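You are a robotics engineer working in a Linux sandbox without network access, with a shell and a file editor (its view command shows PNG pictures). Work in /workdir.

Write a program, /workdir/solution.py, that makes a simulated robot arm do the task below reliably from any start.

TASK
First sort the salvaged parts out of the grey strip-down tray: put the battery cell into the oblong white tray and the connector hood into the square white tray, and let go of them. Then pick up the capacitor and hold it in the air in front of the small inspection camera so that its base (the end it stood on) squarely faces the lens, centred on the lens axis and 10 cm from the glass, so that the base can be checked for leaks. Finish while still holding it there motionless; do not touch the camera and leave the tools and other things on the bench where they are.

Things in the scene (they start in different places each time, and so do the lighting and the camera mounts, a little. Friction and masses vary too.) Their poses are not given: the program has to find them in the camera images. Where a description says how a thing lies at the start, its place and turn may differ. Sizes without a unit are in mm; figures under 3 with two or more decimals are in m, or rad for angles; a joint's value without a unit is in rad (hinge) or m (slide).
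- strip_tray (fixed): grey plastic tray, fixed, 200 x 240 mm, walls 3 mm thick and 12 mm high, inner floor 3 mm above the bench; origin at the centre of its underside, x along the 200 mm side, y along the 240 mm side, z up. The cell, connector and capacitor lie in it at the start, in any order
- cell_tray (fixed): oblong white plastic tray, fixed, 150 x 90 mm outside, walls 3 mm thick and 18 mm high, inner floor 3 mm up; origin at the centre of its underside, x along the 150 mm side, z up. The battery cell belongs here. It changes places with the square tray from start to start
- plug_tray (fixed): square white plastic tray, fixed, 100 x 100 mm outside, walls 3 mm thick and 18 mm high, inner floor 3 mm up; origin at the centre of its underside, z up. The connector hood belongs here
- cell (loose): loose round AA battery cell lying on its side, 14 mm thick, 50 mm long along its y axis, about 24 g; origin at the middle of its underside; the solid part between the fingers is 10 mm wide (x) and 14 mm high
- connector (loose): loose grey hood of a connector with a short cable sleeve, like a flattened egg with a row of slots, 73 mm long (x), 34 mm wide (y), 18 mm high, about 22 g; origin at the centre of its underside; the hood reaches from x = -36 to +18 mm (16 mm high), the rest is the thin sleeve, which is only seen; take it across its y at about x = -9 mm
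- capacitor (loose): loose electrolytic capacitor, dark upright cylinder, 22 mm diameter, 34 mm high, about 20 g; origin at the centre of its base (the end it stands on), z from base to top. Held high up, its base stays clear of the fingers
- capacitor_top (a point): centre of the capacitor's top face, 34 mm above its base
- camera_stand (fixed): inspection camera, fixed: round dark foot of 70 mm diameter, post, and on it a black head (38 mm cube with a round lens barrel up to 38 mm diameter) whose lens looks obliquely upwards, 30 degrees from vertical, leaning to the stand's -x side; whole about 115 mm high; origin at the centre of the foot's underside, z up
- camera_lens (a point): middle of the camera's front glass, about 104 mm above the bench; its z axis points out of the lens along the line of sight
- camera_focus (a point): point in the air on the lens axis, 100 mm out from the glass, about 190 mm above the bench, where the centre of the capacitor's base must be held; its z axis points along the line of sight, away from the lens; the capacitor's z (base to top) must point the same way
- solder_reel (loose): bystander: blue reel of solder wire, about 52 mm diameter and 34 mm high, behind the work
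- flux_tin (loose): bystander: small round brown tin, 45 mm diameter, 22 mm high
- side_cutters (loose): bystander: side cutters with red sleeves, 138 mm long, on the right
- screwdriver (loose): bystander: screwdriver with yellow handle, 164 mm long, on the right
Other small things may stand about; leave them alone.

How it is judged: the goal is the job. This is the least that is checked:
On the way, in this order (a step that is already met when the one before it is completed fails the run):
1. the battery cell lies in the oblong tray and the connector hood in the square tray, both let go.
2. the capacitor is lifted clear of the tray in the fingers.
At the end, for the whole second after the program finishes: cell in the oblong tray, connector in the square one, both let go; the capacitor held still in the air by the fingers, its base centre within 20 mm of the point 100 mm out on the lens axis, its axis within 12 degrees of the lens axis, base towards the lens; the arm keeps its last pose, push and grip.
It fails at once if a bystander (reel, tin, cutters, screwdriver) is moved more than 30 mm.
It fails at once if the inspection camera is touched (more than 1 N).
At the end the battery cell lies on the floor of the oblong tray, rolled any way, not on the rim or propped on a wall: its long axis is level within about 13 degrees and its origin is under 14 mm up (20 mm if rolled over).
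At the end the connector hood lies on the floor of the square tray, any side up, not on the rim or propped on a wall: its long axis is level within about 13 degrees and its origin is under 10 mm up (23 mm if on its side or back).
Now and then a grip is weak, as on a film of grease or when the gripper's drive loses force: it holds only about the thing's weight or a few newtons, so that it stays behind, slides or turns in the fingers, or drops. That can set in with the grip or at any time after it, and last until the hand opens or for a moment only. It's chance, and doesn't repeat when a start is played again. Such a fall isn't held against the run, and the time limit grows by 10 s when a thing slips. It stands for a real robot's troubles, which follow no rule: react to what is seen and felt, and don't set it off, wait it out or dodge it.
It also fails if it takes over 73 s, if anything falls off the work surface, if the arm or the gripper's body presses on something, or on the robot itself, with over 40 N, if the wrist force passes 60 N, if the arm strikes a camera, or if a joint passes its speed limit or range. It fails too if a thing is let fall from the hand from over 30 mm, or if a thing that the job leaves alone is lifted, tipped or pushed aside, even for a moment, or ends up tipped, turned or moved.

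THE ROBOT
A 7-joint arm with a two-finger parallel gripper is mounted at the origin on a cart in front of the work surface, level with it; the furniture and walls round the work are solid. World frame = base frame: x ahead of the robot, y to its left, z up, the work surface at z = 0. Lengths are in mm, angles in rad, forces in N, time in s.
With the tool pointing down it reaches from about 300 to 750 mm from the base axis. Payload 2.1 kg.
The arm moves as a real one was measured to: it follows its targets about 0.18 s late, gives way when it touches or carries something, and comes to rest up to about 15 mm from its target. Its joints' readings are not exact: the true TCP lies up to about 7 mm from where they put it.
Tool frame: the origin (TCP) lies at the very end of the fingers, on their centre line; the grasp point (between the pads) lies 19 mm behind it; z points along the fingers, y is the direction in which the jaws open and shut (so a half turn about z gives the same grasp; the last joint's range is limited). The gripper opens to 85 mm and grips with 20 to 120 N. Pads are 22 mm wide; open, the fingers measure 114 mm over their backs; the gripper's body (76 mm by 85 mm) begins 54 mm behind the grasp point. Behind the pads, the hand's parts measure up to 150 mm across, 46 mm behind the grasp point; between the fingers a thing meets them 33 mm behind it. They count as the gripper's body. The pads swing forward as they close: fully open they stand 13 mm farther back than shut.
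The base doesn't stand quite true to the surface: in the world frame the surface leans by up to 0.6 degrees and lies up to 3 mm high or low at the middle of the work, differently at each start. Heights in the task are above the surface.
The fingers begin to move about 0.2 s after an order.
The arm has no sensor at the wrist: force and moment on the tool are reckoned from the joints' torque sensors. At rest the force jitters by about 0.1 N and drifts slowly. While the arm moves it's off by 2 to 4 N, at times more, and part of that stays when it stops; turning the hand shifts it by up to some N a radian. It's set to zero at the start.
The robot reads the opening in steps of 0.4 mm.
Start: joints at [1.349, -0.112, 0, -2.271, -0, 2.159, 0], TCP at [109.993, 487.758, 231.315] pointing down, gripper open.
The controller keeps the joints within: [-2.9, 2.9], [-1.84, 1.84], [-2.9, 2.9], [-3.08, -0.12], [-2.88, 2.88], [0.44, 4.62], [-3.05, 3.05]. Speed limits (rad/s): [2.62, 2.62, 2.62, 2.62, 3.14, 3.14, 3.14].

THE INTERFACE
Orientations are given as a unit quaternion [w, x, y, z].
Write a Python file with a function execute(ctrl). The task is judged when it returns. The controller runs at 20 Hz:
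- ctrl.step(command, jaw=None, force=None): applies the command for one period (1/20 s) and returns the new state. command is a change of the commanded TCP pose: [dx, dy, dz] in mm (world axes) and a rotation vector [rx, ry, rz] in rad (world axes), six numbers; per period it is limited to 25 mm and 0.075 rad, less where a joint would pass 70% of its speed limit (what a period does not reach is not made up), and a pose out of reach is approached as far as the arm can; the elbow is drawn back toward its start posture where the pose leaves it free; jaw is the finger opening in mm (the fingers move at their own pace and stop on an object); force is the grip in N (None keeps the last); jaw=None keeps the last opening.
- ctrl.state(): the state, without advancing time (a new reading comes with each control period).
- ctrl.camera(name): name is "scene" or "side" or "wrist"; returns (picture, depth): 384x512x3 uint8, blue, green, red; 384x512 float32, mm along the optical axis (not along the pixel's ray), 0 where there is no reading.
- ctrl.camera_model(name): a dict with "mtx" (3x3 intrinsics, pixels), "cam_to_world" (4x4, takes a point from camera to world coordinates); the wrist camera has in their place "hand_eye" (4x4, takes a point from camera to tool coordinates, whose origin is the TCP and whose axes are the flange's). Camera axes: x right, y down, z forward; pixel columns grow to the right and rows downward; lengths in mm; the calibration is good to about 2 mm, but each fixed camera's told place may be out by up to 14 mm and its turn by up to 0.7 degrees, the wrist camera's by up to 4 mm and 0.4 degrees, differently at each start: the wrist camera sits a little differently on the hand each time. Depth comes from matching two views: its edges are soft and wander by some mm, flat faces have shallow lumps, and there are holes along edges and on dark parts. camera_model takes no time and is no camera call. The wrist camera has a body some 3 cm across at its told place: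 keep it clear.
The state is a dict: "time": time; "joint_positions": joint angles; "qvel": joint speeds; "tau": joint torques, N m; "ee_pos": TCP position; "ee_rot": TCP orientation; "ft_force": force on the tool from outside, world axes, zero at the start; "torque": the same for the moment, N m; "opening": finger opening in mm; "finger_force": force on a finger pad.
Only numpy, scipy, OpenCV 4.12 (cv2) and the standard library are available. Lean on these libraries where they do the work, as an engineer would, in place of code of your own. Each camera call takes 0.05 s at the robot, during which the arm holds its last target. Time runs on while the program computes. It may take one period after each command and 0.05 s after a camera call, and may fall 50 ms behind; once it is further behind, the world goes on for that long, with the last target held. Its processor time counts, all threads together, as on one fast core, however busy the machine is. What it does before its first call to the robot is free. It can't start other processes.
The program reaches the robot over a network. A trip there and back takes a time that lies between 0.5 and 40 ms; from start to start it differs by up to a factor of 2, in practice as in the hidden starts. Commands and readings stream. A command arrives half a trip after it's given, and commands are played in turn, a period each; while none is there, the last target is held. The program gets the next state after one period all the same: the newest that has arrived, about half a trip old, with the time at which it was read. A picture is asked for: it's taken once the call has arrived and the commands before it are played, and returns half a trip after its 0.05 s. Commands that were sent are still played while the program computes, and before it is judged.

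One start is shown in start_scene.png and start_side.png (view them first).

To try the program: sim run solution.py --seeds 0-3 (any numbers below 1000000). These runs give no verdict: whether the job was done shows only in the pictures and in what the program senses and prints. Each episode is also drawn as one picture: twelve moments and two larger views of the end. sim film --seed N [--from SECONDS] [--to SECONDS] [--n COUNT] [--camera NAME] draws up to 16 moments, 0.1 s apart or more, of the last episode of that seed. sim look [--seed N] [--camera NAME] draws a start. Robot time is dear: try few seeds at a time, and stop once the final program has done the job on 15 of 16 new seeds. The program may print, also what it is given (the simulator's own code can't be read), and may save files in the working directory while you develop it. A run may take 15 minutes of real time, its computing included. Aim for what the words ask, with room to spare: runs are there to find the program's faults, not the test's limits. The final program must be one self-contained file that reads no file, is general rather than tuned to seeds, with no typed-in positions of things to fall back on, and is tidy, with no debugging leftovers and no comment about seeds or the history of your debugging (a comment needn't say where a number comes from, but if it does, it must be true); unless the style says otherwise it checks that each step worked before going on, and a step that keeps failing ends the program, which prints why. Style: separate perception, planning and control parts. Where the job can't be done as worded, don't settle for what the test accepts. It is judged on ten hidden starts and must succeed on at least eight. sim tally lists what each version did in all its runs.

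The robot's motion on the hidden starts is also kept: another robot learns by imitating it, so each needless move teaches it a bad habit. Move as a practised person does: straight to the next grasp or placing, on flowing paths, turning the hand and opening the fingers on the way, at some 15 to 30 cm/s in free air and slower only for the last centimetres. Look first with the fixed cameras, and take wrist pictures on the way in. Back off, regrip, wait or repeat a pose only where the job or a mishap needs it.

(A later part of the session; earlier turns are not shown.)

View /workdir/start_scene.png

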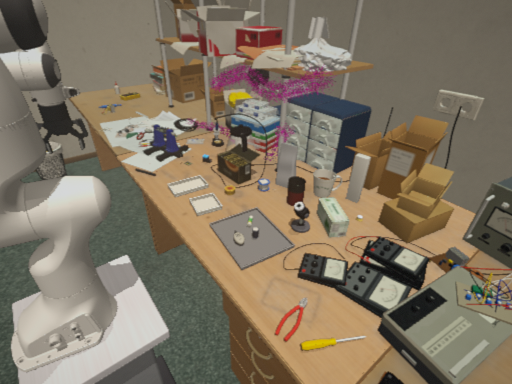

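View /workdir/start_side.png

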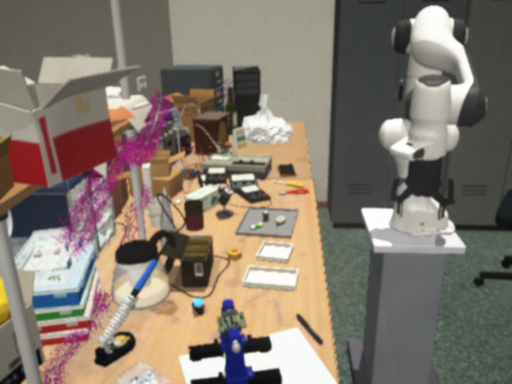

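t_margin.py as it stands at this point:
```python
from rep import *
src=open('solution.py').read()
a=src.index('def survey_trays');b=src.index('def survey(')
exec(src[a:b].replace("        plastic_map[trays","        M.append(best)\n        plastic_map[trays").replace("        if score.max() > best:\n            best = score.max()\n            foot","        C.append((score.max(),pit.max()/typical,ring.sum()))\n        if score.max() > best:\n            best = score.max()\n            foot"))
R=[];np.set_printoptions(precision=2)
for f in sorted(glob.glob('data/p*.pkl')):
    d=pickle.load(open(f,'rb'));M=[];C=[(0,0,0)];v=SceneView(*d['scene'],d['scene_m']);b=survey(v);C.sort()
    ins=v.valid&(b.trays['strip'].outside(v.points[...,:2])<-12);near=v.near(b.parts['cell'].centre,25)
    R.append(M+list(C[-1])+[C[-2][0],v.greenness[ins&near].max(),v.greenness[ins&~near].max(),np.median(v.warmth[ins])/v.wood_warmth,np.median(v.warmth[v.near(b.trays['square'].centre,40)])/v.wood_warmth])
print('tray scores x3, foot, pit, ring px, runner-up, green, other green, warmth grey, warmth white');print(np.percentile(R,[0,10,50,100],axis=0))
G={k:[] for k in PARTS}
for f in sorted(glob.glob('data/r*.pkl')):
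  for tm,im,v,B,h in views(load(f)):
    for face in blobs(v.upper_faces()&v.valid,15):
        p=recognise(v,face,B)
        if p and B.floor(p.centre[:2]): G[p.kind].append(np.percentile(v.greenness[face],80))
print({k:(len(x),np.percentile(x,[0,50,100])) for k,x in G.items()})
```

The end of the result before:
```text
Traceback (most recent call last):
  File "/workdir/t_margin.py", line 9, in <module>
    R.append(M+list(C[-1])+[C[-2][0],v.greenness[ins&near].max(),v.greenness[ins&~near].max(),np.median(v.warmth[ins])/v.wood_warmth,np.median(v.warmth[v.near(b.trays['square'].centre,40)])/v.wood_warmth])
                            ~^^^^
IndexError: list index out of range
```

```bash
cd /workdir; sed -i "s/b=src.index('def survey(')/b=src.index('def calibrate_wrist')/" t_margin.py; python3 t_margin.py
```

```text
tray scores x3, foot, pit, ring px, runner-up, green, other green, warmth grey, warmth white
[[ 0.95  0.76  0.79  0.73  0.8  23.    0.    0.47 -0.01 -0.03 -0.06]
 [ 0.99  0.8   0.85  0.81  0.93 31.5   0.    0.57  0.05  0.    0.01]
 [ 1.1   0.87  0.93  0.88  1.09 45.5   0.    0.76  0.08  0.07  0.12]
 [ 1.19  1.    1.09  0.93  1.25 61.    0.12  0.95  0.13  0.23  0.26]]
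{'cell': (61, array([0.33, 0.57, 0.74])), 'connector': (64, array([-0.09, -0.04, -0.02])), 'capacitor': (96, array([-0.21, -0.02,  0.  ]))}
```

```bash
cd /workdir; sed -n '60,620p' solution.py
```

```bash
cd /workdir; cat src/3_planning.py src/4_control.py; awk 'length>120{print FILENAME": "FNR}' src/[1-5]*.py
```

```text
    """Signed distance from points to a box centred on the origin, negative inside."""
    excess = np.abs(points) - half_size
    return np.linalg.norm(np.maximum(excess, 0), axis=-1) + np.minimum(excess.max(axis=-1), 0)


def orientation(pose):
    return Rotation.from_euler("ZYX", [pose[3], -pose[4], pose[5] + np.pi])


def pose_of(position, rotation, near_yaw):
    yaw, pitch, roll = rotation.as_euler("ZYX")
    return np.r_[position, near_yaw + wrap(yaw - near_yaw), -pitch, wrap(roll - np.pi)]


# ======================================================================================
# Perception
# ======================================================================================

@dataclass
class Tray:
    kind: str
    centre: np.ndarray          # middle of the underside
    yaw: float

    def outside(self, xy):
        """Distance from the middle line of the walls, negative within the tray."""
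        half = np.array(TRAYS[self.kind][:2]) / 2 - 1.5
        return box_distance(to_local(xy, self.centre[:2], self.yaw), half)

    def rim(self):
        """Points along the inner and outer top edges of the walls."""
        length, width, height = TRAYS[self.kind]
        corners = np.array([cv2.boxPoints((tuple(self.centre[:2]), (length - less, width - less), np.degrees(self.yaw)))
                            for less in (0, 6)])
        xy = np.linspace(corners, np.roll(corners, 1, axis=1), int(max(length, width) / 5)).reshape(-1, 2)
        return np.c_[xy, np.full(len(xy), self.centre[2] + height)]


@dataclass
class Part:
    kind: str
    centre: np.ndarray          # middle of the solid body's upper face
    yaw: float                  # towards the connector's sleeve or a lying capacitor's top
    support: float              # z of the surface under it
    slope: float = 0.0          # of the long axis
    on_edge: bool = False       # the connector lies on its narrow side
    upright: bool = False       # the capacitor stands on an end
    inverted: bool = False      # that end is its top
    ends_known: bool = True     # false if a lying capacitor was seen without either of its ends

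    @property
    def size(self):
        """Length, width and height as it lies or stands."""
        length, width, height = PARTS[self.kind]
        if self.upright:
            return height, width, length
        return (length, height, width) if self.on_edge else (length, width, height)

    def matches(self, earlier):
        """Whether this can be a better sighting of a part that has not moved since."""
        return (np.linalg.norm(self.centre[:2] - earlier.centre[:2]) < 45
                and (self.size, self.inverted) == (earlier.size, earlier.inverted))

    def outline(self):
        """Points over the upper face."""
        length, width, _ = self.size
        along, across = np.meshgrid(np.linspace(-0.5, 0.5, 7) * length, np.linspace(-0.5, 0.5, 4) * width)
        xy = to_local(np.c_[along.ravel(), across.ravel()], 0, -self.yaw)
        return self.centre + np.c_[xy, np.zeros(len(xy))]


@dataclass
class Lens:
    centre: np.ndarray
    axis: np.ndarray            # line of sight

    @property
    def focus(self):
        return self.centre + FOCUS_DISTANCE * self.axis

    def outline(self):
        """Points round the lens barrel and the head behind it."""
        circle = np.c_[heading(np.linspace(0, 2 * np.pi, 16)).T, np.zeros(16)]
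        rings = [radius * circle - back * UP for radius, back in ((17, 0), (19, 14), (27, 28), (27, 45), (27, 62))]
        return self.centre + Rotation.align_vectors(self.axis, UP)[0].apply(np.vstack(rings))


@dataclass
class Hold:
    """How the capacitor sits in the fingers, in tool coordinates."""
    centre: np.ndarray
    angle: float                # of its axis from the tool's -z towards +x

    @property
    def axis(self):
        return np.array([np.sin(self.angle), 0, -np.cos(self.angle)])

    @property
    def base(self):
        return self.centre - self.axis * PARTS["capacitor"][0] / 2

    def is_fit_to_show(self):
        """Whether it is nearly in line with the fingers and a good length of it is between the pads."""
        return abs(self.angle) < np.radians(20) and self.centre[2] < 7 and abs(self.centre[0]) < 10


@dataclass
class Bench:
    """Everything known about the work."""
    trays: dict
    parts: dict
    lens: Lens
    clutter: np.ndarray         # points on all else that stands about
    level: float = 0.0          # z of the surface near the middle of the work
    registered: bool = False

    def register(self, shift):
        """Take out the fixed camera's placing error, once the wrist camera has shown it."""
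        for thing in (*self.trays.values(), *self.parts.values(), self.lens):
            thing.centre = thing.centre + shift
        for part in self.parts.values():
            part.support += shift[2]
        self.clutter = self.clutter + shift
        self.level += shift[2]
        self.registered = True

    def floor(self, xy):
        """Height above the bench of the surface at xy."""
        return TRAY_FLOOR * np.any([tray.outside(xy) < 0 for tray in self.trays.values()], axis=0)

    def is_sorted(self, kind):
        part = self.parts[kind]
        return (kind in BELONGS_IN and part.slope < np.radians(7)
                and self.trays[BELONGS_IN[kind]].outside(part.outline()[:, :2]).max() < 3
                and part.centre[2] - part.support < part.size[2] + 4)

    def obstacles(self, besides):
        return np.vstack([self.clutter, self.lens.outline(), *(tray.rim() for tray in self.trays.values()),
                          *(part.outline() for part in self.parts.values() if part.kind != besides)])


def rigid(position, rotation):
    matrix = np.eye(4)
    matrix[:3, :3], matrix[:3, 3] = rotation.as_matrix(), position
    return matrix


def back_project(depth, mtx, camera_pose, stride=1):
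    """The point behind every `stride`-th pixel."""
    depth = depth[::stride, ::stride]
    rows, cols = np.indices(depth.shape, dtype=np.float32) * stride
    points = np.dstack([(cols - mtx[0, 2]) / mtx[0, 0] * depth, (rows - mtx[1, 2]) / mtx[1, 1] * depth, depth])
    return cv2.transform(points.astype(np.float32), camera_pose[:3])


def fit_plane(points, tolerances):
    """Coefficients of z = a x + b y + c, dropping outliers by ever tighter tolerances."""
    design = np.c_[points[:, :2], np.ones(len(points))]
    plane = np.array([0, 0, np.median(points[:, 2])])
    for tolerance in tolerances:
        close = np.abs(design @ plane - points[:, 2]) < tolerance
        if close.sum() > 10:
            plane = np.linalg.lstsq(design[close], points[close, 2], rcond=None)[0]
    return plane


def blobs(mask, least):
    """Masks of the connected regions with at least so many pixels."""
    count, labels, stats, _ = cv2.connectedComponentsWithStats(mask.astype(np.uint8))
    return [labels == i for i in range(1, count) if stats[i, cv2.CC_STAT_AREA] >= least]


def grown(mask, size):
    return cv2.dilate(mask.astype(np.uint8), np.ones((size, size))) > 0


def hull(mask):
    return cv2.fillConvexPoly(np.zeros(mask.shape, np.uint8), cv2.convexHull(cv2.findNonZero(mask.astype(np.uint8))), 1) > 0


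def principal_axes(points):
    """Mean, and the axes of spread as rows, widest first."""
    return points.mean(axis=0), np.linalg.eigh(np.cov(points.T))[1].T[::-1]


class View:
    """A colour and depth picture as points in the world, with heights above the bench."""

    def __init__(self, picture, depth, mtx, camera_pose, stride=1):
        self.mtx, self.camera_pose, self.stride = mtx, camera_pose, stride
        self.points = back_project(depth, mtx, camera_pose, stride)
        self.valid = depth[::stride, ::stride] > 0
        blue, green, red = cv2.split(picture[::stride, ::stride].astype(np.float32))
        self.brightness = (blue + green + red) / 3
        self.warmth = (red - blue) / (self.brightness + 10)
        self.greenness = (green - np.maximum(red, blue)) / (self.brightness + 10)
        self.navy = (self.warmth < -0.1) & (self.brightness < 110)

    def level(self, surface_points, tolerances):
        self.plane = fit_plane(surface_points, tolerances)
        self.height = self.points[..., 2] - self.bench_z(self.points)

    def bench_z(self, xy):
        return xy[..., 0] * self.plane[0] + xy[..., 1] * self.plane[1] + self.plane[2]

    def on_plane(self, weights, plane):
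        """Where the ray through the middle of the weighted pixels meets the plane z = a x + b y + c."""
        pixel = np.r_[np.array(center_of_mass(weights))[::-1] * self.stride, 1]
        eye, ray = self.camera_pose[:3, 3], self.camera_pose[:3, :3] @ np.linalg.solve(self.mtx, pixel)
        normal = np.r_[-plane[:2], 1]
        return eye + ray * (plane[2] - normal @ eye) / (normal @ ray)

    def near(self, point, radius):
        return self.valid & (np.hypot(self.points[..., 0] - point[0], self.points[..., 1] - point[1]) < radius)


# ---- The fixed camera: a first, coarse map of the whole bench ----

class SceneView(View):
    REACH = (300, 880)          # distances from the base axis between which things are sought
    GRID = 3.0                  # cell size of top-down maps

    def __init__(self, picture, depth, model):
        super().__init__(picture, depth, model["mtx"], model["cam_to_world"])
        x, y, z = cv2.split(self.points)
        self.valid &= (x > self.REACH[0]) & (np.hypot(x, y) < self.REACH[1])
        low = self.valid & (np.abs(z) < 40)
        self.level(self.points[low], (20, 10, 5, 4))
        self.wood_warmth = np.median(self.warmth[low])
        self.neutral = self.valid & (self.warmth < 0.6 * self.wood_warmth)
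        self.map_origin = np.array([self.REACH[0], -0.8 * self.REACH[1]])

    def top_down(self, image, height):
        """The image as it falls on a plane above the bench; columns go with x, rows with y."""
        cell_to_xy = np.array([[self.GRID, 0, self.map_origin[0]], [0, self.GRID, self.map_origin[1]], [0, 0, 1]])
        xy_to_world = np.array([[1, 0, 0], [0, 1, 0], self.plane + [0, 0, height], [0, 0, 1]])
        homography = self.mtx @ np.linalg.inv(self.camera_pose)[:3] @ xy_to_world @ cell_to_xy
        size = (int((self.REACH[1] - self.REACH[0]) / self.GRID), int(-2 * self.map_origin[1] / self.GRID))
        return cv2.warpPerspective(image.astype(np.float32), homography, size,
                                   flags=cv2.INTER_LINEAR | cv2.WARP_INVERSE_MAP)

    def map_cells(self, shape):
        return np.dstack(np.indices(shape)[::-1]) * self.GRID + self.map_origin

    def silhouette(self, xy, height, radius):
        """The pixels covered by an upright cylinder on the bench."""
        ring = xy + radius * heading(np.linspace(0, 2 * np.pi, 12)).T
        points = np.vstack([np.c_[ring, self.bench_z(ring) + z, np.ones(12)] for z in (0, height)])
        pixels = points @ (self.mtx @ np.linalg.inv(self.camera_pose)[:3]).T
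        outline = cv2.convexHull(np.round(pixels[:, :2] / pixels[:, 2:]).astype(np.int32))
        return cv2.fillConvexPoly(np.zeros(self.valid.shape, np.uint8), outline, 1) > 0

    def at_height(self, weights, height):
        """Where the ray through the middle of the weighted pixels is so high above the bench."""
        return self.on_plane(weights, self.plane + height * UP)[:2]


def survey_trays(view):
    """Match each tray's shape, at all turns, against a map of low, colourless surfaces and
    a map of thin ridges."""
    height = np.where(view.valid, view.height, 0).astype(np.float32)
    ridges = np.clip(height - cv2.medianBlur(cv2.medianBlur(height, 5), 5), 0, 4) / 4
    plastic = view.neutral & (height < 22)
    plastic_map, ridge_map = view.top_down(plastic, 8), view.top_down(ridges * plastic, 11)
    cells = view.map_cells(plastic_map.shape)
    window = np.dstack(np.mgrid[-58:59, -58:59][::-1]) * view.GRID
    trays = {}
    for kind, (length, width, _) in TRAYS.items():
        best = 0.5
        margin = 58 - int((np.hypot(length, width) / 2 + 15) / view.GRID)
        patch = window[margin:len(window) - margin, margin:len(window) - margin]
        for yaw in np.arange(0, np.pi / 2 if length == width else np.pi, np.radians(7.5)):
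            gap = Tray(kind, np.zeros(3), yaw).outside(patch)
            inside, border, rim = (m / np.float32(m.sum()) for m in (gap < 0, (gap > 6) & (gap < 15), abs(gap) < 5))
            score = cv2.filter2D(plastic_map, -1, inside - border) + cv2.filter2D(ridge_map, -1, rim - inside)
            if score.max() > best:
                best = score.max()
                trays[kind] = Tray(kind, np.r_[cells.reshape(-1, 2)[score.argmax()], 0], yaw)
        if kind not in trays:
            raise Failure(f"the {kind} tray is not to be seen")
        plastic_map[trays[kind].outside(cells) < 3] = 0
    return trays


def survey_parts(view, tray):
    """The parts in the strip-down tray. They may overlap in the picture, so they are taken out
    one by one: the tall one, the green one, and the largest bump that is left."""
    inside = view.valid & (tray.outside(view.points[..., :2]) < -12)
    floor = fit_plane(view.points[inside], (10, 5, 3))
    rise = inside * (view.points[..., 2] - view.points[..., :2] @ floor[:2] - floor[2])

    def largest(mask, kind):
        found = max(blobs(mask, 3), key=np.sum, default=None)
        if found is None:
            raise Failure(f"the {kind} is not to be seen in the strip-down tray")
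        return found

    def lying(kind, xy, mask):
        _, axes = principal_axes(view.points[mask & (rise > 0.55 * rise[mask].max())][:, :2])
        return Part(kind, np.r_[xy, TRAY_FLOOR + PARTS[kind][2]], bearing(axes[0]), TRAY_FLOOR)

    length, diameter, _ = PARTS["capacitor"]
    xy = view.at_height(largest(rise > max(21, 0.72 * rise.max()), "capacitor"), TRAY_FLOOR + 0.8 * length)
    capacitor = Part("capacitor", np.r_[xy, TRAY_FLOOR + length], 0.0, TRAY_FLOOR, upright=True)
    rise[view.silhouette(xy, TRAY_FLOOR + length, diameter / 2 + 2)] = 0

    xy = view.at_height(largest(inside & (view.greenness > 0.55 * view.greenness[rise > 3].max()), "cell"), TRAY_FLOOR + 9)
    hood = largest((rise > 8) & ~view.near(xy, 28), "connector")
    hood_xy = view.at_height(hood, TRAY_FLOOR + 12)
    cell = lying("cell", xy, largest((rise > 4) & view.near(xy, 30) & ~grown(hood, 3), "cell"))
    return {"cell": cell, "connector": lying("connector", hood_xy, hood), "capacitor": capacitor}


def line_of_sight(azimuth):
    return np.r_[np.sin(LENS_TILT) * heading(azimuth), np.cos(LENS_TILT)]


def survey_lens(view):
    """The dark spot in a small white ring at lens height that has a round, dark foot under it."""
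    typical = np.median(view.brightness[view.valid])
    foot_map = view.top_down(view.neutral & (view.height > 3) & (view.height < 45) & (view.brightness < typical), 8)
    radius = np.hypot(*np.mgrid[-16:17, -16:17]) * view.GRID
    disc, border = (m / np.float32(m.sum()) for m in (radius < FOOT_RADIUS, (radius > 39) & (radius < 48)))
    foot_score = cv2.filter2D(foot_map, -1, disc - border)
    cells = view.map_cells(foot_map.shape)
    pits = cv2.morphologyEx(view.brightness, cv2.MORPH_BLACKHAT, np.ones((5, 5)))
    best, lens = 0.3, None
    for ring in blobs(view.neutral & (np.abs(view.height - LENS_HEIGHT) < 22) & (view.brightness > 0.9 * typical), 10):
        pit = pits * hull(ring)
        if pit.max() < 0.2 * typical:
            continue
        centre = view.at_height(pits * grown(pit == pit.max(), 3), LENS_HEIGHT)
        score = foot_score * (np.linalg.norm(cells - centre, axis=-1) < LENS_OVERHANG + 15)
        if score.max() > best:
            best = score.max()
            foot = cells[score > 0.9 * best].mean(axis=0)
            lens = Lens(np.r_[centre, LENS_HEIGHT], line_of_sight(bearing(centre - foot)))
    if lens is None:
        raise Failure("the inspection camera is not to be seen")
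    return lens


def survey(view):
    trays = survey_trays(view)
    standing = view.valid & (view.height > 14) & (view.height < 350)
    clutter = np.c_[view.points[standing][:, :2], view.height[standing]]
    clutter = clutter[np.all([tray.outside(clutter[:, :2]) > 12 for tray in trays.values()], axis=0)]
    clutter = np.unique(np.round(clutter / 6), axis=0) * 6
    return Bench(trays, survey_parts(view, trays["strip"]), survey_lens(view), clutter)


# ---- The wrist camera: exact poses, relative to the hand ----

def calibrate_wrist(depth, model, opening):
    """The hand-eye transform, shifted so that the wide-open pads appear where they are."""
    def peak(values, expected):
        counts, edges = np.histogram(values, np.arange(expected - 7, expected + 7, 0.1))
        return edges[gaussian_filter1d(counts.astype(float), 3).argmax()] + 0.05 - expected

    pad_edge, pad_back = -10.5, -50.7
    x, y, z = back_project(depth, model["mtx"], model["hand_eye"])[depth > 0].T
    pad = (z > -43) & (z < -20) & (np.abs(x) < 18)
    dy = (peak(y[pad], -opening / 2) + peak(y[pad], opening / 2)) / 2
    plate = np.abs(np.abs(y - dy) - opening / 2 - 3.5) < 2.2
    dx = peak(x[pad & plate], pad_edge)
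    dz = peak(z[plate & (np.abs(x - dx - pad_edge - 6) < 4.5)], pad_back)
    hand_eye = model["hand_eye"].copy()
    hand_eye[:3, 3] -= dx, dy, dz
    return hand_eye


class WristView(View):
    def __init__(self, picture, depth, mtx, hand_eye, tool_pose, bench):
        super().__init__(picture, depth, mtx, tool_pose @ hand_eye, stride=2)
        self.tool_pose = tool_pose
        self.pixel_size = depth[::2, ::2] * 2 / mtx[0, 0]
        self.in_tool = back_project(depth, mtx, hand_eye, stride=2)
        self.at_hand = self.valid & (self.in_tool[..., 2] < 25) & (np.abs(self.in_tool[..., 0]) < 45)
        self.valid &= ~grown(self.at_hand, 5)
        ground = self.points[self.valid & (np.abs(self.points[..., 2] - bench.level) < 20)][::12]
        if len(ground) < 30:
            raise Failure("the wrist camera does not see the bench")
        ground[:, 2] -= bench.floor(ground[:, :2])
        self.level(ground, (10, 4, 2, 1.5))

    def upper_faces(self):
        """Pixels on the tops of low things, thin walls and cables left out."""
        known = self.valid.astype(np.float32)
        weight = cv2.blur(known, (3, 3))[..., None]
        smooth = cv2.blur(self.points * known[..., None], (3, 3)) / np.maximum(weight, 0.01)
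        normal = np.cross(cv2.Sobel(smooth, -1, 1, 0, ksize=1), cv2.Sobel(smooth, -1, 0, 1, ksize=1))
        flat = normal[..., 2] ** 2 > 0.33 * np.einsum("ijk,ijk->ij", normal, normal)
        height = smooth[..., 2] - self.bench_z(smooth)
        faces = flat & (height > 9) & (height < 48) & (weight[..., 0] > 0.3)
        size = int(np.clip(round(5 / np.median(self.pixel_size[self.valid])), 3, 4))
        return binary_opening(faces, np.ones((size, size)))


def recognise(view, face, bench):
    """The part that an upper face belongs to, or None; a face that is much cut off fits none."""
    points = view.points[face].astype(float)
    plane = fit_plane(points, (4, 3, 3, 2.5, 2.5))
    rise = points[:, 2] - points[:, :2] @ plane[:2] - plane[2]
    points, rise = points[np.abs(rise) < 2.5], rise[np.abs(rise) < 2.5]
    if len(points) < 12:
        return None
    yaw = bearing(principal_axes(points[:, :2])[1][0])
    low, high = np.percentile(to_local(points[:, :2], 0, yaw), [1, 99], axis=0)
    length, width = high - low + np.median(view.pixel_size[face])
    xy = to_local((low + high) / 2, 0, -yaw)
    top, support = plane @ np.r_[xy, 1] + np.percentile(rise, 70), view.bench_z(xy) + bench.floor(xy)
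    part = Part("", np.r_[xy, top], yaw, support, np.arctan(abs((plane - view.plane)[:2] @ heading(yaw))))
    height, navy = top - support, view.navy[face].mean() > 0.5
    if np.percentile(view.greenness[face], 80) > 0.12:
        part.kind = "cell" if 39 < length < 60 and width < 20 else ""
    elif abs(np.median(view.warmth[face])) > 0.5:
        return None
    elif 12 < width and length < 27 and abs(height - 34) < 4:
        part.kind, part.upright, part.inverted = "capacitor", True, navy
    elif navy and 25 < length < 42 and 8 < width < 25 and 17 < height < 33:
        part.kind = "capacitor"
        turn_to_top(view, part)
    elif not navy and 42 < length < 62 and 10 < width < 36 and height > (13.5 if width > 22 else 28):
        part.kind, part.on_edge = "connector", width <= 22
        turn_to_sleeve(view, part)
    return part if part.kind else None


def turn_to_sleeve(view, part):
    half = PARTS["connector"][0] / 2
    close = view.near(part.centre, half + SLEEVE) & (view.points[..., 2] > part.support + 6)
    along, across = to_local(view.points[close][:, :2], part.centre[:2], part.yaw).T
    if np.sign(along[(np.abs(across) < 5) & (np.abs(along) > half + 3)]).sum() < 0:
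        part.yaw += np.pi


def turn_to_top(view, part):
    """Tell a lying capacitor's silver top from its dark base by the end that faces the camera."""
    length, diameter, _ = PARTS["capacitor"]
    middle, eye = part.centre - UP * diameter / 2, view.camera_pose[:3, 3]
    if (eye - middle)[:2] @ heading(part.yaw) < 0:
        part.yaw += np.pi
    outward = np.r_[heading(part.yaw), 0]
    end = middle + outward * length / 2
    disc = view.valid & (np.linalg.norm(view.points - end, axis=-1) < 6.5)
    part.ends_known = outward @ (eye - end) > 0.4 * np.linalg.norm(eye - end) and disc.sum() > 5
    if part.ends_known and view.navy[disc].mean() > 0.6:
        part.yaw += np.pi


def find_parts(view, bench, around, radius):
    """The parts within a circle, by kind. Look-alikes that stood there from the start don't count."""
    found = {}
    for face in blobs(view.upper_faces() & view.valid, 15):
        if face.sum() < 2500 and np.linalg.norm(view.points[face][:, :2].mean(axis=0) - around[:2]) < radius:
            part = recognise(view, face, bench)
            if part and np.linalg.norm(bench.clutter - part.centre, axis=1).min(initial=np.inf) > 11:
                found.setdefault(part.kind, []).append(part)
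    return {kind: min(parts, key=lambda part: np.linalg.norm(part.centre - bench.parts[kind].centre))
            for kind, parts in found.items()}


def lies_flat_in(view, tray, kind):
    """Whether something as high as the part, and nothing higher, is seen on the tray's floor."""
    inside = view.near(tray.centre, 90)
    inside[inside] = tray.outside(view.points[inside][:, :2]) < -5
    rise = view.height[inside] - TRAY_FLOOR - PARTS[kind][2]
    area = view.pixel_size[inside] ** 2
    return area[np.abs(rise) < 4].sum() > 200 and area[(rise > 4) & (rise < 25)].sum() < 60


def marked_end(view, part):
    """Positive if the connector's sleeve or the capacitor's bright top lies at the part's +x end."""
    half = PARTS[part.kind][0] / 2
    close = view.near(part.centre, half + SLEEVE) & (view.points[..., 2] > part.support + 6)
    along, across = to_local(view.points[close][:, :2], part.centre[:2], part.yaw).T
    if part.kind == "connector":
        return np.sign(along[(np.abs(across) < 5) & (np.abs(along) > half + 3)]).sum()
    return 1


def refine_tray(view, tray):
    """The tray fitted to the part of its rim that is in view; as it was if too little is."""
    wall = TRAYS[tray.kind][2]
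    xy = view.points[view.valid & (np.abs(view.height - wall + 2) < 3.5)][:, :2].astype(float)
    xy = xy[np.abs(tray.outside(xy)) < 14]
    if len(xy) < 60:
        return tray
    xy = xy[::len(xy) // 200 + 1]

    def moved(change):
        centre = tray.centre[:2] + change[:2]
        return Tray(tray.kind, np.r_[centre, view.bench_z(centre)], tray.yaw + change[2] / 60)

    fit = least_squares(lambda change: np.r_[moved(change).outside(xy), 0.2 * change], np.zeros(3),
                        loss="cauchy", f_scale=2.5, max_nfev=15)
    return moved(fit.x) if np.mean(np.abs(fit.fun) < 3) > 0.5 else tray


def refine_lens(view, lens):
    """The lens as the dark glass within its white ring, or None if it is hidden. Its bearing is
    the mean of two readings: the way the glass faces, and the way it overhangs the foot."""
    head = view.near(lens.centre, 45) & (np.abs(view.height - LENS_HEIGHT) < 22)
    if head.sum() < 50:
        return None
    bright = view.brightness > 0.6 * np.percentile(view.brightness[head], 97)
    spots = [spot for spot in blobs(~bright, 12) if spot.sum() < 120 and (spot & head).sum() > 4]
    glass = max(spots, key=lambda spot: (grown(spot, 5) & head & bright).sum(), default=None)
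    if glass is None:
        return None
    front = grown(glass, 5) & head
    if front.sum() < 30:
        return None
    plane = fit_plane(view.points[front].astype(float), (15, 3, 1.5))
    centre, facing = view.on_plane(glass, plane), bearing(-plane)

    bench_normal = np.r_[-view.plane[:2], 1]
    below = (centre - LENS_HEIGHT * bench_normal)[:2]
    edge = view.points[view.near(below, 62) & (np.abs(view.height - 6) < 3)][:, :2]
    trials = facing + np.radians(np.arange(-25, 25.1, 0.5))
    feet = below - LENS_OVERHANG * heading(trials).T
    misfit = np.linalg.norm(edge - feet[:, None], axis=-1) - FOOT_RADIUS
    support = np.exp(-(misfit / 2) ** 2).sum(axis=1)
    overhanging = trials[support.argmax()] if support.max() > 15 else facing
    lean = Rotation.align_vectors(bench_normal, UP)[0]
    return Lens(centre, lean.apply(line_of_sight((facing + overhanging) / 2)))


def expected_hold(part, grip):
    """How the capacitor sits in the fingers if gripping it has not disturbed it."""
    attitude = np.pi * part.inverted if part.upright else np.sign(np.cos(part.yaw - grip[3])) * np.pi / 2
    centre = orientation(grip).inv().apply(part.centre - UP * part.size[2] / 2 - grip[:3])
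    return Hold(centre * [1, 0, 1], wrap(attitude + grip[4]))


def misalignment(lens, hold, tool_pose):
    """Distance of the capacitor's base from the focus, and angle of its axis from the line of sight."""
    rotation, position = tool_pose[:3, :3], tool_pose[:3, 3]
    return (np.linalg.norm(position + rotation @ hold.base - lens.focus),
            np.arccos(min(rotation @ hold.axis @ lens.axis, 1)))


def find_hold(view, last):
    """Fit the capacitor's section to the points midway between the pads; None if it is not there."""
    x, y, z = cv2.split(view.in_tool)
    strip = view.at_hand & (np.abs(y) < 4) & (z > -48) & (np.abs(x) < 35)
    if strip.sum() < 25:
        return None
    section = np.c_[x[strip], z[strip]].astype(float)
    half = np.array(PARTS["capacitor"][:2]) / 2

    def misfit(guess):
        return box_distance(to_local(section, guess[:2], guess[2] / 20 - np.pi / 2), half)

    start = np.r_[last.centre[[0, 2]], 20 * last.angle]
    fits = [least_squares(misfit, start + [0, 0, turn], loss="cauchy", f_scale=1.0, max_nfev=20)
            for turn in (0, -8, 8)]
    fit = min(fits, key=lambda fit: fit.cost)
    return Hold(np.array([fit.x[0], 0, fit.x[1]]), fit.x[2] / 20)
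```

```text
# ======================================================================================
# Planning
# ======================================================================================

CRUISE_HEIGHT = 95.0            # of the fingertips above the bench between trays
CRUISE_SPEED = 270.0
TURN_RATES = np.array([1.2, 0.55, 0.3])     # yaw, pitch, roll; tilting is slow, as the wrist is then near straight
TIP_GAP = 4.0                   # left between the fingertips and the surface in a low grasp
BASE_OVERHANG = 12.0            # how far the capacitor's base sticks out of the fingers
PAD_HALF_WIDTH = 11.0
SLANT = np.radians(45)
STEEPEST_PITCH = np.radians(56)


class Path:
    """The hand's planned pose over time: a sum of smooth strokes, which may overlap, so that
    one move flows into the next and a goal can be corrected on the way."""

    def __init__(self, pose):
        self.origin = pose
        self.ramps = np.zeros((0, 8))       # start, duration, change of the six rates
        self.end = 0.0

    def at(self, time):
        """Pose, velocity and acceleration."""
        duration, change = self.ramps[:, 1], self.ramps[:, 2:]
        phase = (time - self.ramps[:, 0]) / duration
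        u = np.clip(phase, 0, 1)
        travel = duration * (u ** 3 - u ** 4 / 2 + np.maximum(phase - 1, 0))
        return self.origin + travel @ change, u * u * (3 - 2 * u) @ change, 6 * u * (1 - u) / duration @ change

    @property
    def goal(self):
        return self.at(self.end)[0]

    def stroke(self, change, start, ease_in, steady, ease_out):
        """Add a move that speeds up, runs steadily and slows down; returns when it ends."""
        rate = change / (ease_in / 2 + steady + ease_out / 2)
        slowing = start + ease_in + steady
        self.ramps = np.vstack([self.ramps, np.r_[start, ease_in, rate], np.r_[slowing, ease_out, -rate]])
        self.end = max(self.end, slowing + ease_out)
        return slowing + ease_out

    def steer(self, goal, now, deadline=0.0):
        """Bend the rest of the path to a corrected goal."""
        change = goal - self.goal
        half = max(0.24 + np.linalg.norm(change[:3]) / 160, np.max(np.abs(change[3:]) / TURN_RATES) * 1.5, (deadline - now) / 2)
        self.stroke(change, now, half, 0, half)

    def brake(self, now, duration=0.45):
        pose, rate, _ = self.at(now)
        self.ramps = np.array([np.r_[now - 1, 1, rate], np.r_[now, duration, -rate]])
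        self.origin = pose - rate / 2
        self.end = now + duration

    def rise(self, z, now):
        height = max(z - self.goal[2], 0)
        return self.stroke(height * np.eye(6)[2], now, 0.45, max(height / 200 - 0.6, 0), 0.75)

    def cross(self, goal, now, least=0.0):
        """Move level and turn the hand towards the goal; returns the time of arrival."""
        change = goal - self.goal
        change[2] = 0
        span = max(np.linalg.norm(change[:2]) / CRUISE_SPEED, np.linalg.norm(change[3:] / TURN_RATES), least / 2, 0.1)
        ease = min(0.65, np.sqrt(0.65 * span))
        return self.stroke(change, now, ease, max(span - ease, 0), ease)

    def swoop(self, goal, now, cruise_z):
        """Go across, no lower than `cruise_z`, and down onto the goal, the last centimetres slowly
        and straight down; returns the time at which the hand is over the goal and slowing."""
        if cruise_z > self.goal[2] + 20:
            now = self.rise(cruise_z, now) - 0.6
        over = self.cross(goal, now)
        surplus = self.goal[2] - cruise_z
        if surplus > 25:
            glide = max(over - now, 0.5 + surplus / 180) / 2
            over = max(over, self.stroke(-surplus * np.eye(6)[2], now + 0.2, glide, 0, glide) - 0.2)
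        drop = self.goal[2] - goal[2]
        return self.stroke(-drop * np.eye(6)[2], max(over - 0.5, now), 0.5, max(drop / 170 - 0.68, 0), 0.85) - 0.85


@dataclass
class Grasp:
    """A way to take a part, stated relative to the part so that it follows a better sighting."""
    turn: float                 # hand yaw less the part's; the hand yaw itself for a standing capacitor
    width: float
    margin: float               # by which the fingers are opened wider than that
    pitch: float = 0.0
    shift: float = 0.0          # of the hand along its own x
    gap: float = TIP_GAP        # under the fingers

    @property
    def opening(self):
        return self.width + self.margin

    def pose(self, part, near_yaw):
        yaw = self.turn if part.upright else near_yaw + wrap(part.yaw + self.turn - near_yaw, np.pi)
        underside = max(part.support, part.centre[2] - part.size[2] - 3)
        setback = 13 * (self.width / 85) ** 2.5         # of the fingertips from the TCP, when so far open
        z = underside + self.gap + PAD_HALF_WIDTH * abs(np.sin(self.pitch)) - setback
        return np.r_[part.centre[:2] + self.shift * heading(yaw), z, yaw, self.pitch, 0]


def clearance(pose, opening, obstacles):
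    """Least distance from the hand, modelled as a stack of boxes, to the obstacle points."""
    finger = opening / 2
    boxes = np.array([                      # centre and half size in tool coordinates
        [0, 0, -10, 11, finger + 8, 10], [0, 0, -30, 14, finger + 18, 10], [0, 0, -50, 20, finger + 32, 10],
        [0, 0, -90, 20, 72, 30], [0, 0, -120, 38, 43, 47], [-68, 24, -142, 20, 20, 20], [0, 0, -230, 60, 60, 70]])
    close = obstacles[np.linalg.norm(obstacles[:, :2] - pose[:2], axis=1) < 115 + 250 * abs(np.sin(pose[4]))]
    local = orientation(pose).inv().apply(close - pose[:3])
    return box_distance(local[:, None] - boxes[:, :3], boxes[:, 3:]).min(initial=50)


def within_reach(pose):
    """Whether the arm's wrist can get to where this pose needs it, with some bend to spare."""
    fingers = orientation(pose).apply(UP)
    reach = pose[:3] - (TOOL_LENGTH + LINKS[6][1]) * fingers - LINKS[0][1] * UP
    along = reach @ fingers
    return np.hypot(along, np.linalg.norm(reach - along * fingers) - LINKS[6][0]) < 700


def turning_cost(pose, from_yaw):
    """Little turning and a last joint near the middle of its range make a pose cheap."""
    twist = abs(pose[3] - bearing(pose))
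    return abs(pose[3] - from_yaw) + 0.6 * twist if twist < 2.5 else np.inf


def pose_cost(pose, opening, obstacles, from_yaw):
    room = clearance(pose, opening, obstacles)
    if room < 0.5 or not within_reach(pose):
        return np.inf
    return turning_cost(pose, from_yaw) + 0.3 * max(10 - room, 0)


def travel_height(start, goal, opening, bench):
    """The lowest z at which the hand passes well clear of all tall things."""
    tall = np.vstack([bench.clutter, bench.lens.outline()])
    tall = tall[tall[:, 2] > bench.level + 50]
    poses = np.linspace(start, goal, int(np.linalg.norm(goal[:2] - start[:2]) / 50) + 3)
    for height in (CRUISE_HEIGHT, 140, 190):
        poses[:, 2] = bench.level + height
        if all(clearance(pose, opening, tall) > 15 for pose in poses):
            break
    return poses[0, 2]


def grasp_options(part, lens):
    """Grasps, each with the cost of resorting to it. A capacitor that has fallen over is taken
    at a slant, so that a swing of the hand can stand it up again."""
    length, width, _ = part.size
    options = []
    if part.upright:
        for turn in np.radians([0, 20, -20, 45, -45, 70, -70, 90, -90]):
            for pitch in (SLANT, -SLANT) if part.inverted else (0,):
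                grasp = Grasp(bearing(-lens.axis) + turn, width, 28, pitch, 4 * np.sign(pitch), BASE_OVERHANG)
                options.append((1.2 * abs(turn), grasp))
        return options
    for turn in (0, np.pi):
        for margin, cost in ((26, 0), (18, 0.7), (11, 1.5)):
            if part.kind == "capacitor":
                options.append((cost, Grasp(turn, width, margin, -np.cos(turn) * SLANT, -3 * np.cos(turn), 2.5)))
                cost += 5
            options.append((cost, Grasp(turn, width, margin)))
        awkward = 8 if part.kind == "capacitor" else 3
        for skew in np.radians([0, -15, 15]):
            cost = awkward + 6 * abs(skew)
            options += [(cost, Grasp(turn + skew, width, 12 + 25 * abs(skew), shift=shift)) for shift in (0, -10, 10)]
            options += [(cost + 2, Grasp(turn + skew + np.pi / 2, length, 16, shift=shift)) for shift in (0, -4, 4, -8, 8)]
        options.append((awkward + 5, Grasp(turn, width, 18, gap=10)))
    return options


def choose_grasp(bench, kind, from_yaw):
    """The cheapest grasp as (cost, grasp, pose)."""
    part, obstacles = bench.parts[kind], bench.obstacles(besides=kind)
    obstacles = obstacles[np.linalg.norm(obstacles[:, :2] - part.centre[:2], axis=1) < 300]
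    best = (np.inf, None, None)
    for preference, grasp in sorted(grasp_options(part, bench.lens), key=lambda option: option[0]):
        if preference >= best[0]:
            break
        radial = bearing(part.centre)
        pose = grasp.pose(part, radial + wrap(part.yaw + grasp.turn - radial))
        cost = preference + pose_cost(pose, grasp.opening, obstacles, from_yaw)
        if cost < best[0]:
            best = (cost, grasp, pose)
    return best


def sorting_order(bench, from_yaw):
    """The farther tray first, so that nothing is carried over a filled one, unless that part is hemmed in."""
    def rank(kind):
        distance = np.linalg.norm(bench.trays[BELONGS_IN[kind]].centre - bench.trays["strip"].centre)
        return max(choose_grasp(bench, kind, from_yaw)[0], 4), -distance
    return sorted(BELONGS_IN, key=rank)


def choose_yaw(pose_at, opening, obstacles, from_yaw):
    """The yaw nearest to the present one that suits the arm and leaves room round the hand."""
    best_cost, best_yaw = np.inf, None
    for turn in sorted(np.radians(np.arange(-120, 121, 15)), key=abs):
        pose = pose_at(from_yaw + turn)
        if turning_cost(pose, from_yaw) < best_cost:
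            cost = pose_cost(pose, opening, obstacles, from_yaw)
            if cost < best_cost:
                best_cost, best_yaw = cost, pose[3]
    if best_yaw is None:
        raise Failure("there is no room for the hand where the part must go")
    return best_yaw


def viewing_pose(place, level):
    """A pose high above the work from which the wrist camera sees the surroundings of a place."""
    return np.r_[place[:2], level + 185, bearing(place), 0.35, 0]


def end_viewing_pose(part, level):
    """A pose from which the wrist camera sees one end of a lying part."""
    pose = viewing_pose(part.centre, level)
    pose[3] += wrap(part.yaw - pose[3], np.pi)
    pose[:2] -= 70 * heading(pose[3])
    return pose


def placing_pose(tray, grip_height, overhang, yaw):
    """Lay a part, whose middle is at `overhang` in the hand's level frame, in the tray's middle."""
    return np.r_[tray.centre[:2] - to_local(overhang, 0, -yaw), tray.centre[2] + TRAY_FLOOR + grip_height + 0.5, yaw, 0, 0]


def setting_down_pose(tray, hold, yaw):
    """Stand the held capacitor in the tray, or lay it there if it is too far turned for that."""
    pitch = hold.angle if abs(hold.angle) < STEEPEST_PITCH else hold.angle - np.sign(hold.angle) * np.pi / 2
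    length, diameter, _ = PARTS["capacitor"]
    pose = np.r_[tray.centre + TRAY_FLOOR * UP, yaw, pitch, 0]
    half_height = length / 2 if pitch == hold.angle else diameter / 2
    pose[2] += max(half_height + 0.5 - orientation(pose).apply(hold.centre)[2], 1 + PAD_HALF_WIDTH * abs(np.sin(pitch)))
    return pose


def showing_pose(lens, hold, near_pose):
    """Put the capacitor's base at the focus and its axis on the line of sight, turning least."""
    rotation = orientation(near_pose)
    rotation = Rotation.align_vectors(lens.axis, rotation.apply(hold.axis))[0] * rotation
    return pose_of(lens.focus - rotation.apply(hold.base), rotation, near_pose[3])


# ======================================================================================
# Control
# ======================================================================================

PERIOD = 0.05
# Modified Denavit-Hartenberg parameters (a, d, alpha) of the arm.
LINKS = [(0, 333, 0), (0, 0, -np.pi / 2), (0, 316, np.pi / 2), (82.5, 0, np.pi / 2),
         (-82.5, 384, -np.pi / 2), (0, 0, np.pi / 2), (88, 107, np.pi / 2)]
TOOL_LENGTH = 173.4
GRIP_FORCE = 40.0
JAW_LEAD = 0.25                 # the fingers are ordered this long before the path ends


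def jacobian(joints, tcp):
    """TCP velocity and spin, in world axes, per unit rate of each joint."""
    frame, frames = np.eye(4), []
    for (a, d, alpha), angle in zip(LINKS, joints):
        (ca, sa), (c, s) = heading(alpha), heading(angle)
        frame = frame @ [[c, -s, 0, a], [s * ca, c * ca, -sa, -sa * d], [s * sa, c * sa, ca, ca * d], [0, 0, 0, 1]]
        frames.append(frame)
    axes, origins = np.array(frames)[:, :3, 2], np.array(frames)[:, :3, 3]
    return np.vstack([np.cross(axes, tcp - origins).T, axes.T])


def twist_between(start, end):
    """The shift and rotation vector from one (position, rotation) to another."""
    return np.r_[end[0] - start[0], (end[1] * start[1].inv()).as_rotvec()]


def twisted(place, twist):
    return place[0] + twist[:3], Rotation.from_rotvec(twist[3:]) * place[1]


def place_of(pose):
    return pose[:3], orientation(pose)


def measured_place(state):
    return state["ee_pos"], Rotation.from_quat(state["ee_rot"], scalar_first=True)


class Arm:
    """Makes the hand follow a Path, making up for the arm's lag and its joints' friction."""
    DELAY = 0.15                # by which the hand trails the path
    # How far the target must lead the hand, outwards, sideways and upwards: per unit of
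    # velocity, per unit of acceleration, and for the friction of joints 2, 4 and 6.
    DAMPING = np.array([[0.105, 0, -0.025], [0, 0.08, 0], [-0.01, 0, 0.095]])
    INERTIA = np.array([0.003, 0.008, 0.010])
    FRICTION = np.array([[1.8, 5.2, 1.3], [0, 0, 0], [-3.5, 1.0, -0.2]])
    TURN_DAMPING = 0.09
    INTEGRAL_GAIN = 2.0
    DEAD_BAND = np.array([0.3] * 3 + [0.003] * 3)
    MOST_ERROR = np.array([4.0] * 3 + [0.02] * 3)       # more than this does not speed up the integral
    MOST_TRIM = np.array([20.0] * 3 + [0.15] * 3)
    MOST_JOINT_STEP = 0.62 * PERIOD * np.array([2.62] * 4 + [3.14] * 3)

    def __init__(self, ctrl):
        self.ctrl = ctrl
        self.state = ctrl.state()
        self.target = measured_place(self.state)
        self.path = Path(pose_of(*self.target, bearing(self.target[0])))
        self.now = 0.0
        self.jaw = self.state["opening"]
        self.error, self.trim, self.sliding = np.zeros(6), np.zeros(6), np.zeros(3)

    def step(self, lead=0.0, integrate=True):
        """Play one period of the path, aiming `lead` further ahead than usual."""
        measured = measured_place(self.state)
        matrix = jacobian(self.state["joint_positions"], measured[0])
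        inverse = np.linalg.pinv(matrix)
        self.error = twist_between(measured, place_of(self.path.at(self.now - self.DELAY)[0]))
        felt = self.error - np.clip(self.error, -self.DEAD_BAND, self.DEAD_BAND)
        pose, rate, acceleration = self.path.at(self.now + lead)
        velocity = twist_between(place_of(pose), place_of(pose + 0.01 * rate)) / 0.01
        sliding = np.tanh(inverse @ (velocity + felt * integrate) / 0.025)[[1, 3, 5]]
        self.sliding += 0.6 * (sliding - self.sliding)
        radial = Rotation.from_euler("z", bearing(pose)).as_matrix()
        push = radial @ (self.DAMPING @ (rate[:3] @ radial) + self.INERTIA * (acceleration[:3] @ radial)
                         + self.FRICTION @ self.sliding)
        if integrate:
            change = self.INTEGRAL_GAIN * PERIOD * np.clip(felt, -self.MOST_ERROR, self.MOST_ERROR)
            self.trim = np.clip(self.trim + change, -self.MOST_TRIM, self.MOST_TRIM)
        aim = twisted(place_of(pose), np.r_[push, self.TURN_DAMPING * velocity[3:]] + self.trim)
        command = twist_between(self.target, aim)
        command /= max(1, np.linalg.norm(command[:3]) / 24, np.linalg.norm(command[3:]) / 0.072,
                       np.max(np.abs(inverse @ command) / self.MOST_JOINT_STEP))
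        self.target = twisted(self.target, command)
        self.update(self.ctrl.step(command, jaw=self.jaw, force=GRIP_FORCE))

    def update(self, state):
        """Take in a new state; the path waits if much time has gone by without commands."""
        self.now += min(state["time"] - self.state["time"], 2 * PERIOD)
        self.state = state

    def follow(self, until, watch=None):
        """Follow the path until a time, or until `watch` returns true; tells whether it did."""
        while self.now < until:
            self.step()
            if watch and watch():
                return True
        return False

    def finish(self, watch=None, early=0.0):
        """Follow the path to its end, or so much earlier, and longer if the hand is off the path."""
        stopped = self.follow(self.path.end - early, watch)
        while not stopped and np.linalg.norm(self.error[:3]) > 4.5 and self.now < self.path.end + 0.8:
            stopped = self.follow(self.now + PERIOD / 2, watch)
        return stopped

    def settle(self, watch):
        """Hold the target until the hand is at rest."""
        for _ in range(20):
            before = measured_place(self.state)
            self.step(integrate=False)
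            watch()
            if np.all(np.abs(twist_between(before, measured_place(self.state))) < self.DEAD_BAND / 2):
                break

    def stop_here(self):
        """Give up the rest of the path and stay where the hand is, without pressing."""
        self.path = Path(pose_of(*measured_place(self.state), self.path.at(self.now)[0][3]))
        self.path.end = self.now
        self.trim[2] = max(self.trim[2], 0)

    def wrist_picture(self):
        """Picture, depth and the tool's pose at the moment they were taken."""
        self.step(lead=PERIOD / 2)
        before = self.state
        picture, depth = self.ctrl.camera("wrist")
        self.update(self.ctrl.state())
        gap = max(self.state["time"] - before["time"], PERIOD)
        start = measured_place(before)
        place = twisted(start, (1 - PERIOD / gap) * twist_between(start, measured_place(self.state)))
        return picture, depth, rigid(*place)

    def close(self):
        """Shut the fingers and wait until they have stopped."""
        self.jaw, ordered, openings = 0.0, self.now, [self.state["opening"]]
        while self.now < ordered + 1.5:
            self.step(integrate=self.now < ordered + 0.3)
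            openings.append(self.state["opening"])
            recent = openings[-2:] if self.state["finger_force"] > GRIP_FORCE / 2 else openings[-5:]
            if np.ptp(recent) < 0.5 and openings[-1] < openings[0] - 2:
                break

    def grip_is_weak(self):
        return self.state["finger_force"] < GRIP_FORCE / 4

    def release(self, gap):
        """Open the fingers by a gap and wait until they are clear of what they held."""
        held = self.state["opening"]
        self.jaw = min(held + gap, 85)
        return self.follow(self.now + 1.0, lambda: self.state["opening"] > held + gap / 2)


class Touch:
    """Tells when the hand is pushed upwards, by the force's change from its recent level."""
    THRESHOLD = 8.0

    def __init__(self, arm):
        self.arm, self.level = arm, arm.state["ft_force"][2]

    def __call__(self):
        push = self.arm.state["ft_force"][2] - self.level
        self.level += 0.05 * push
        return push > self.THRESHOLD


src/2_perception.py: 164
src/2_perception.py: 293
src/3_planning.py: 47
src/3_planning.py: 169
src/3_planning.py: 227
```

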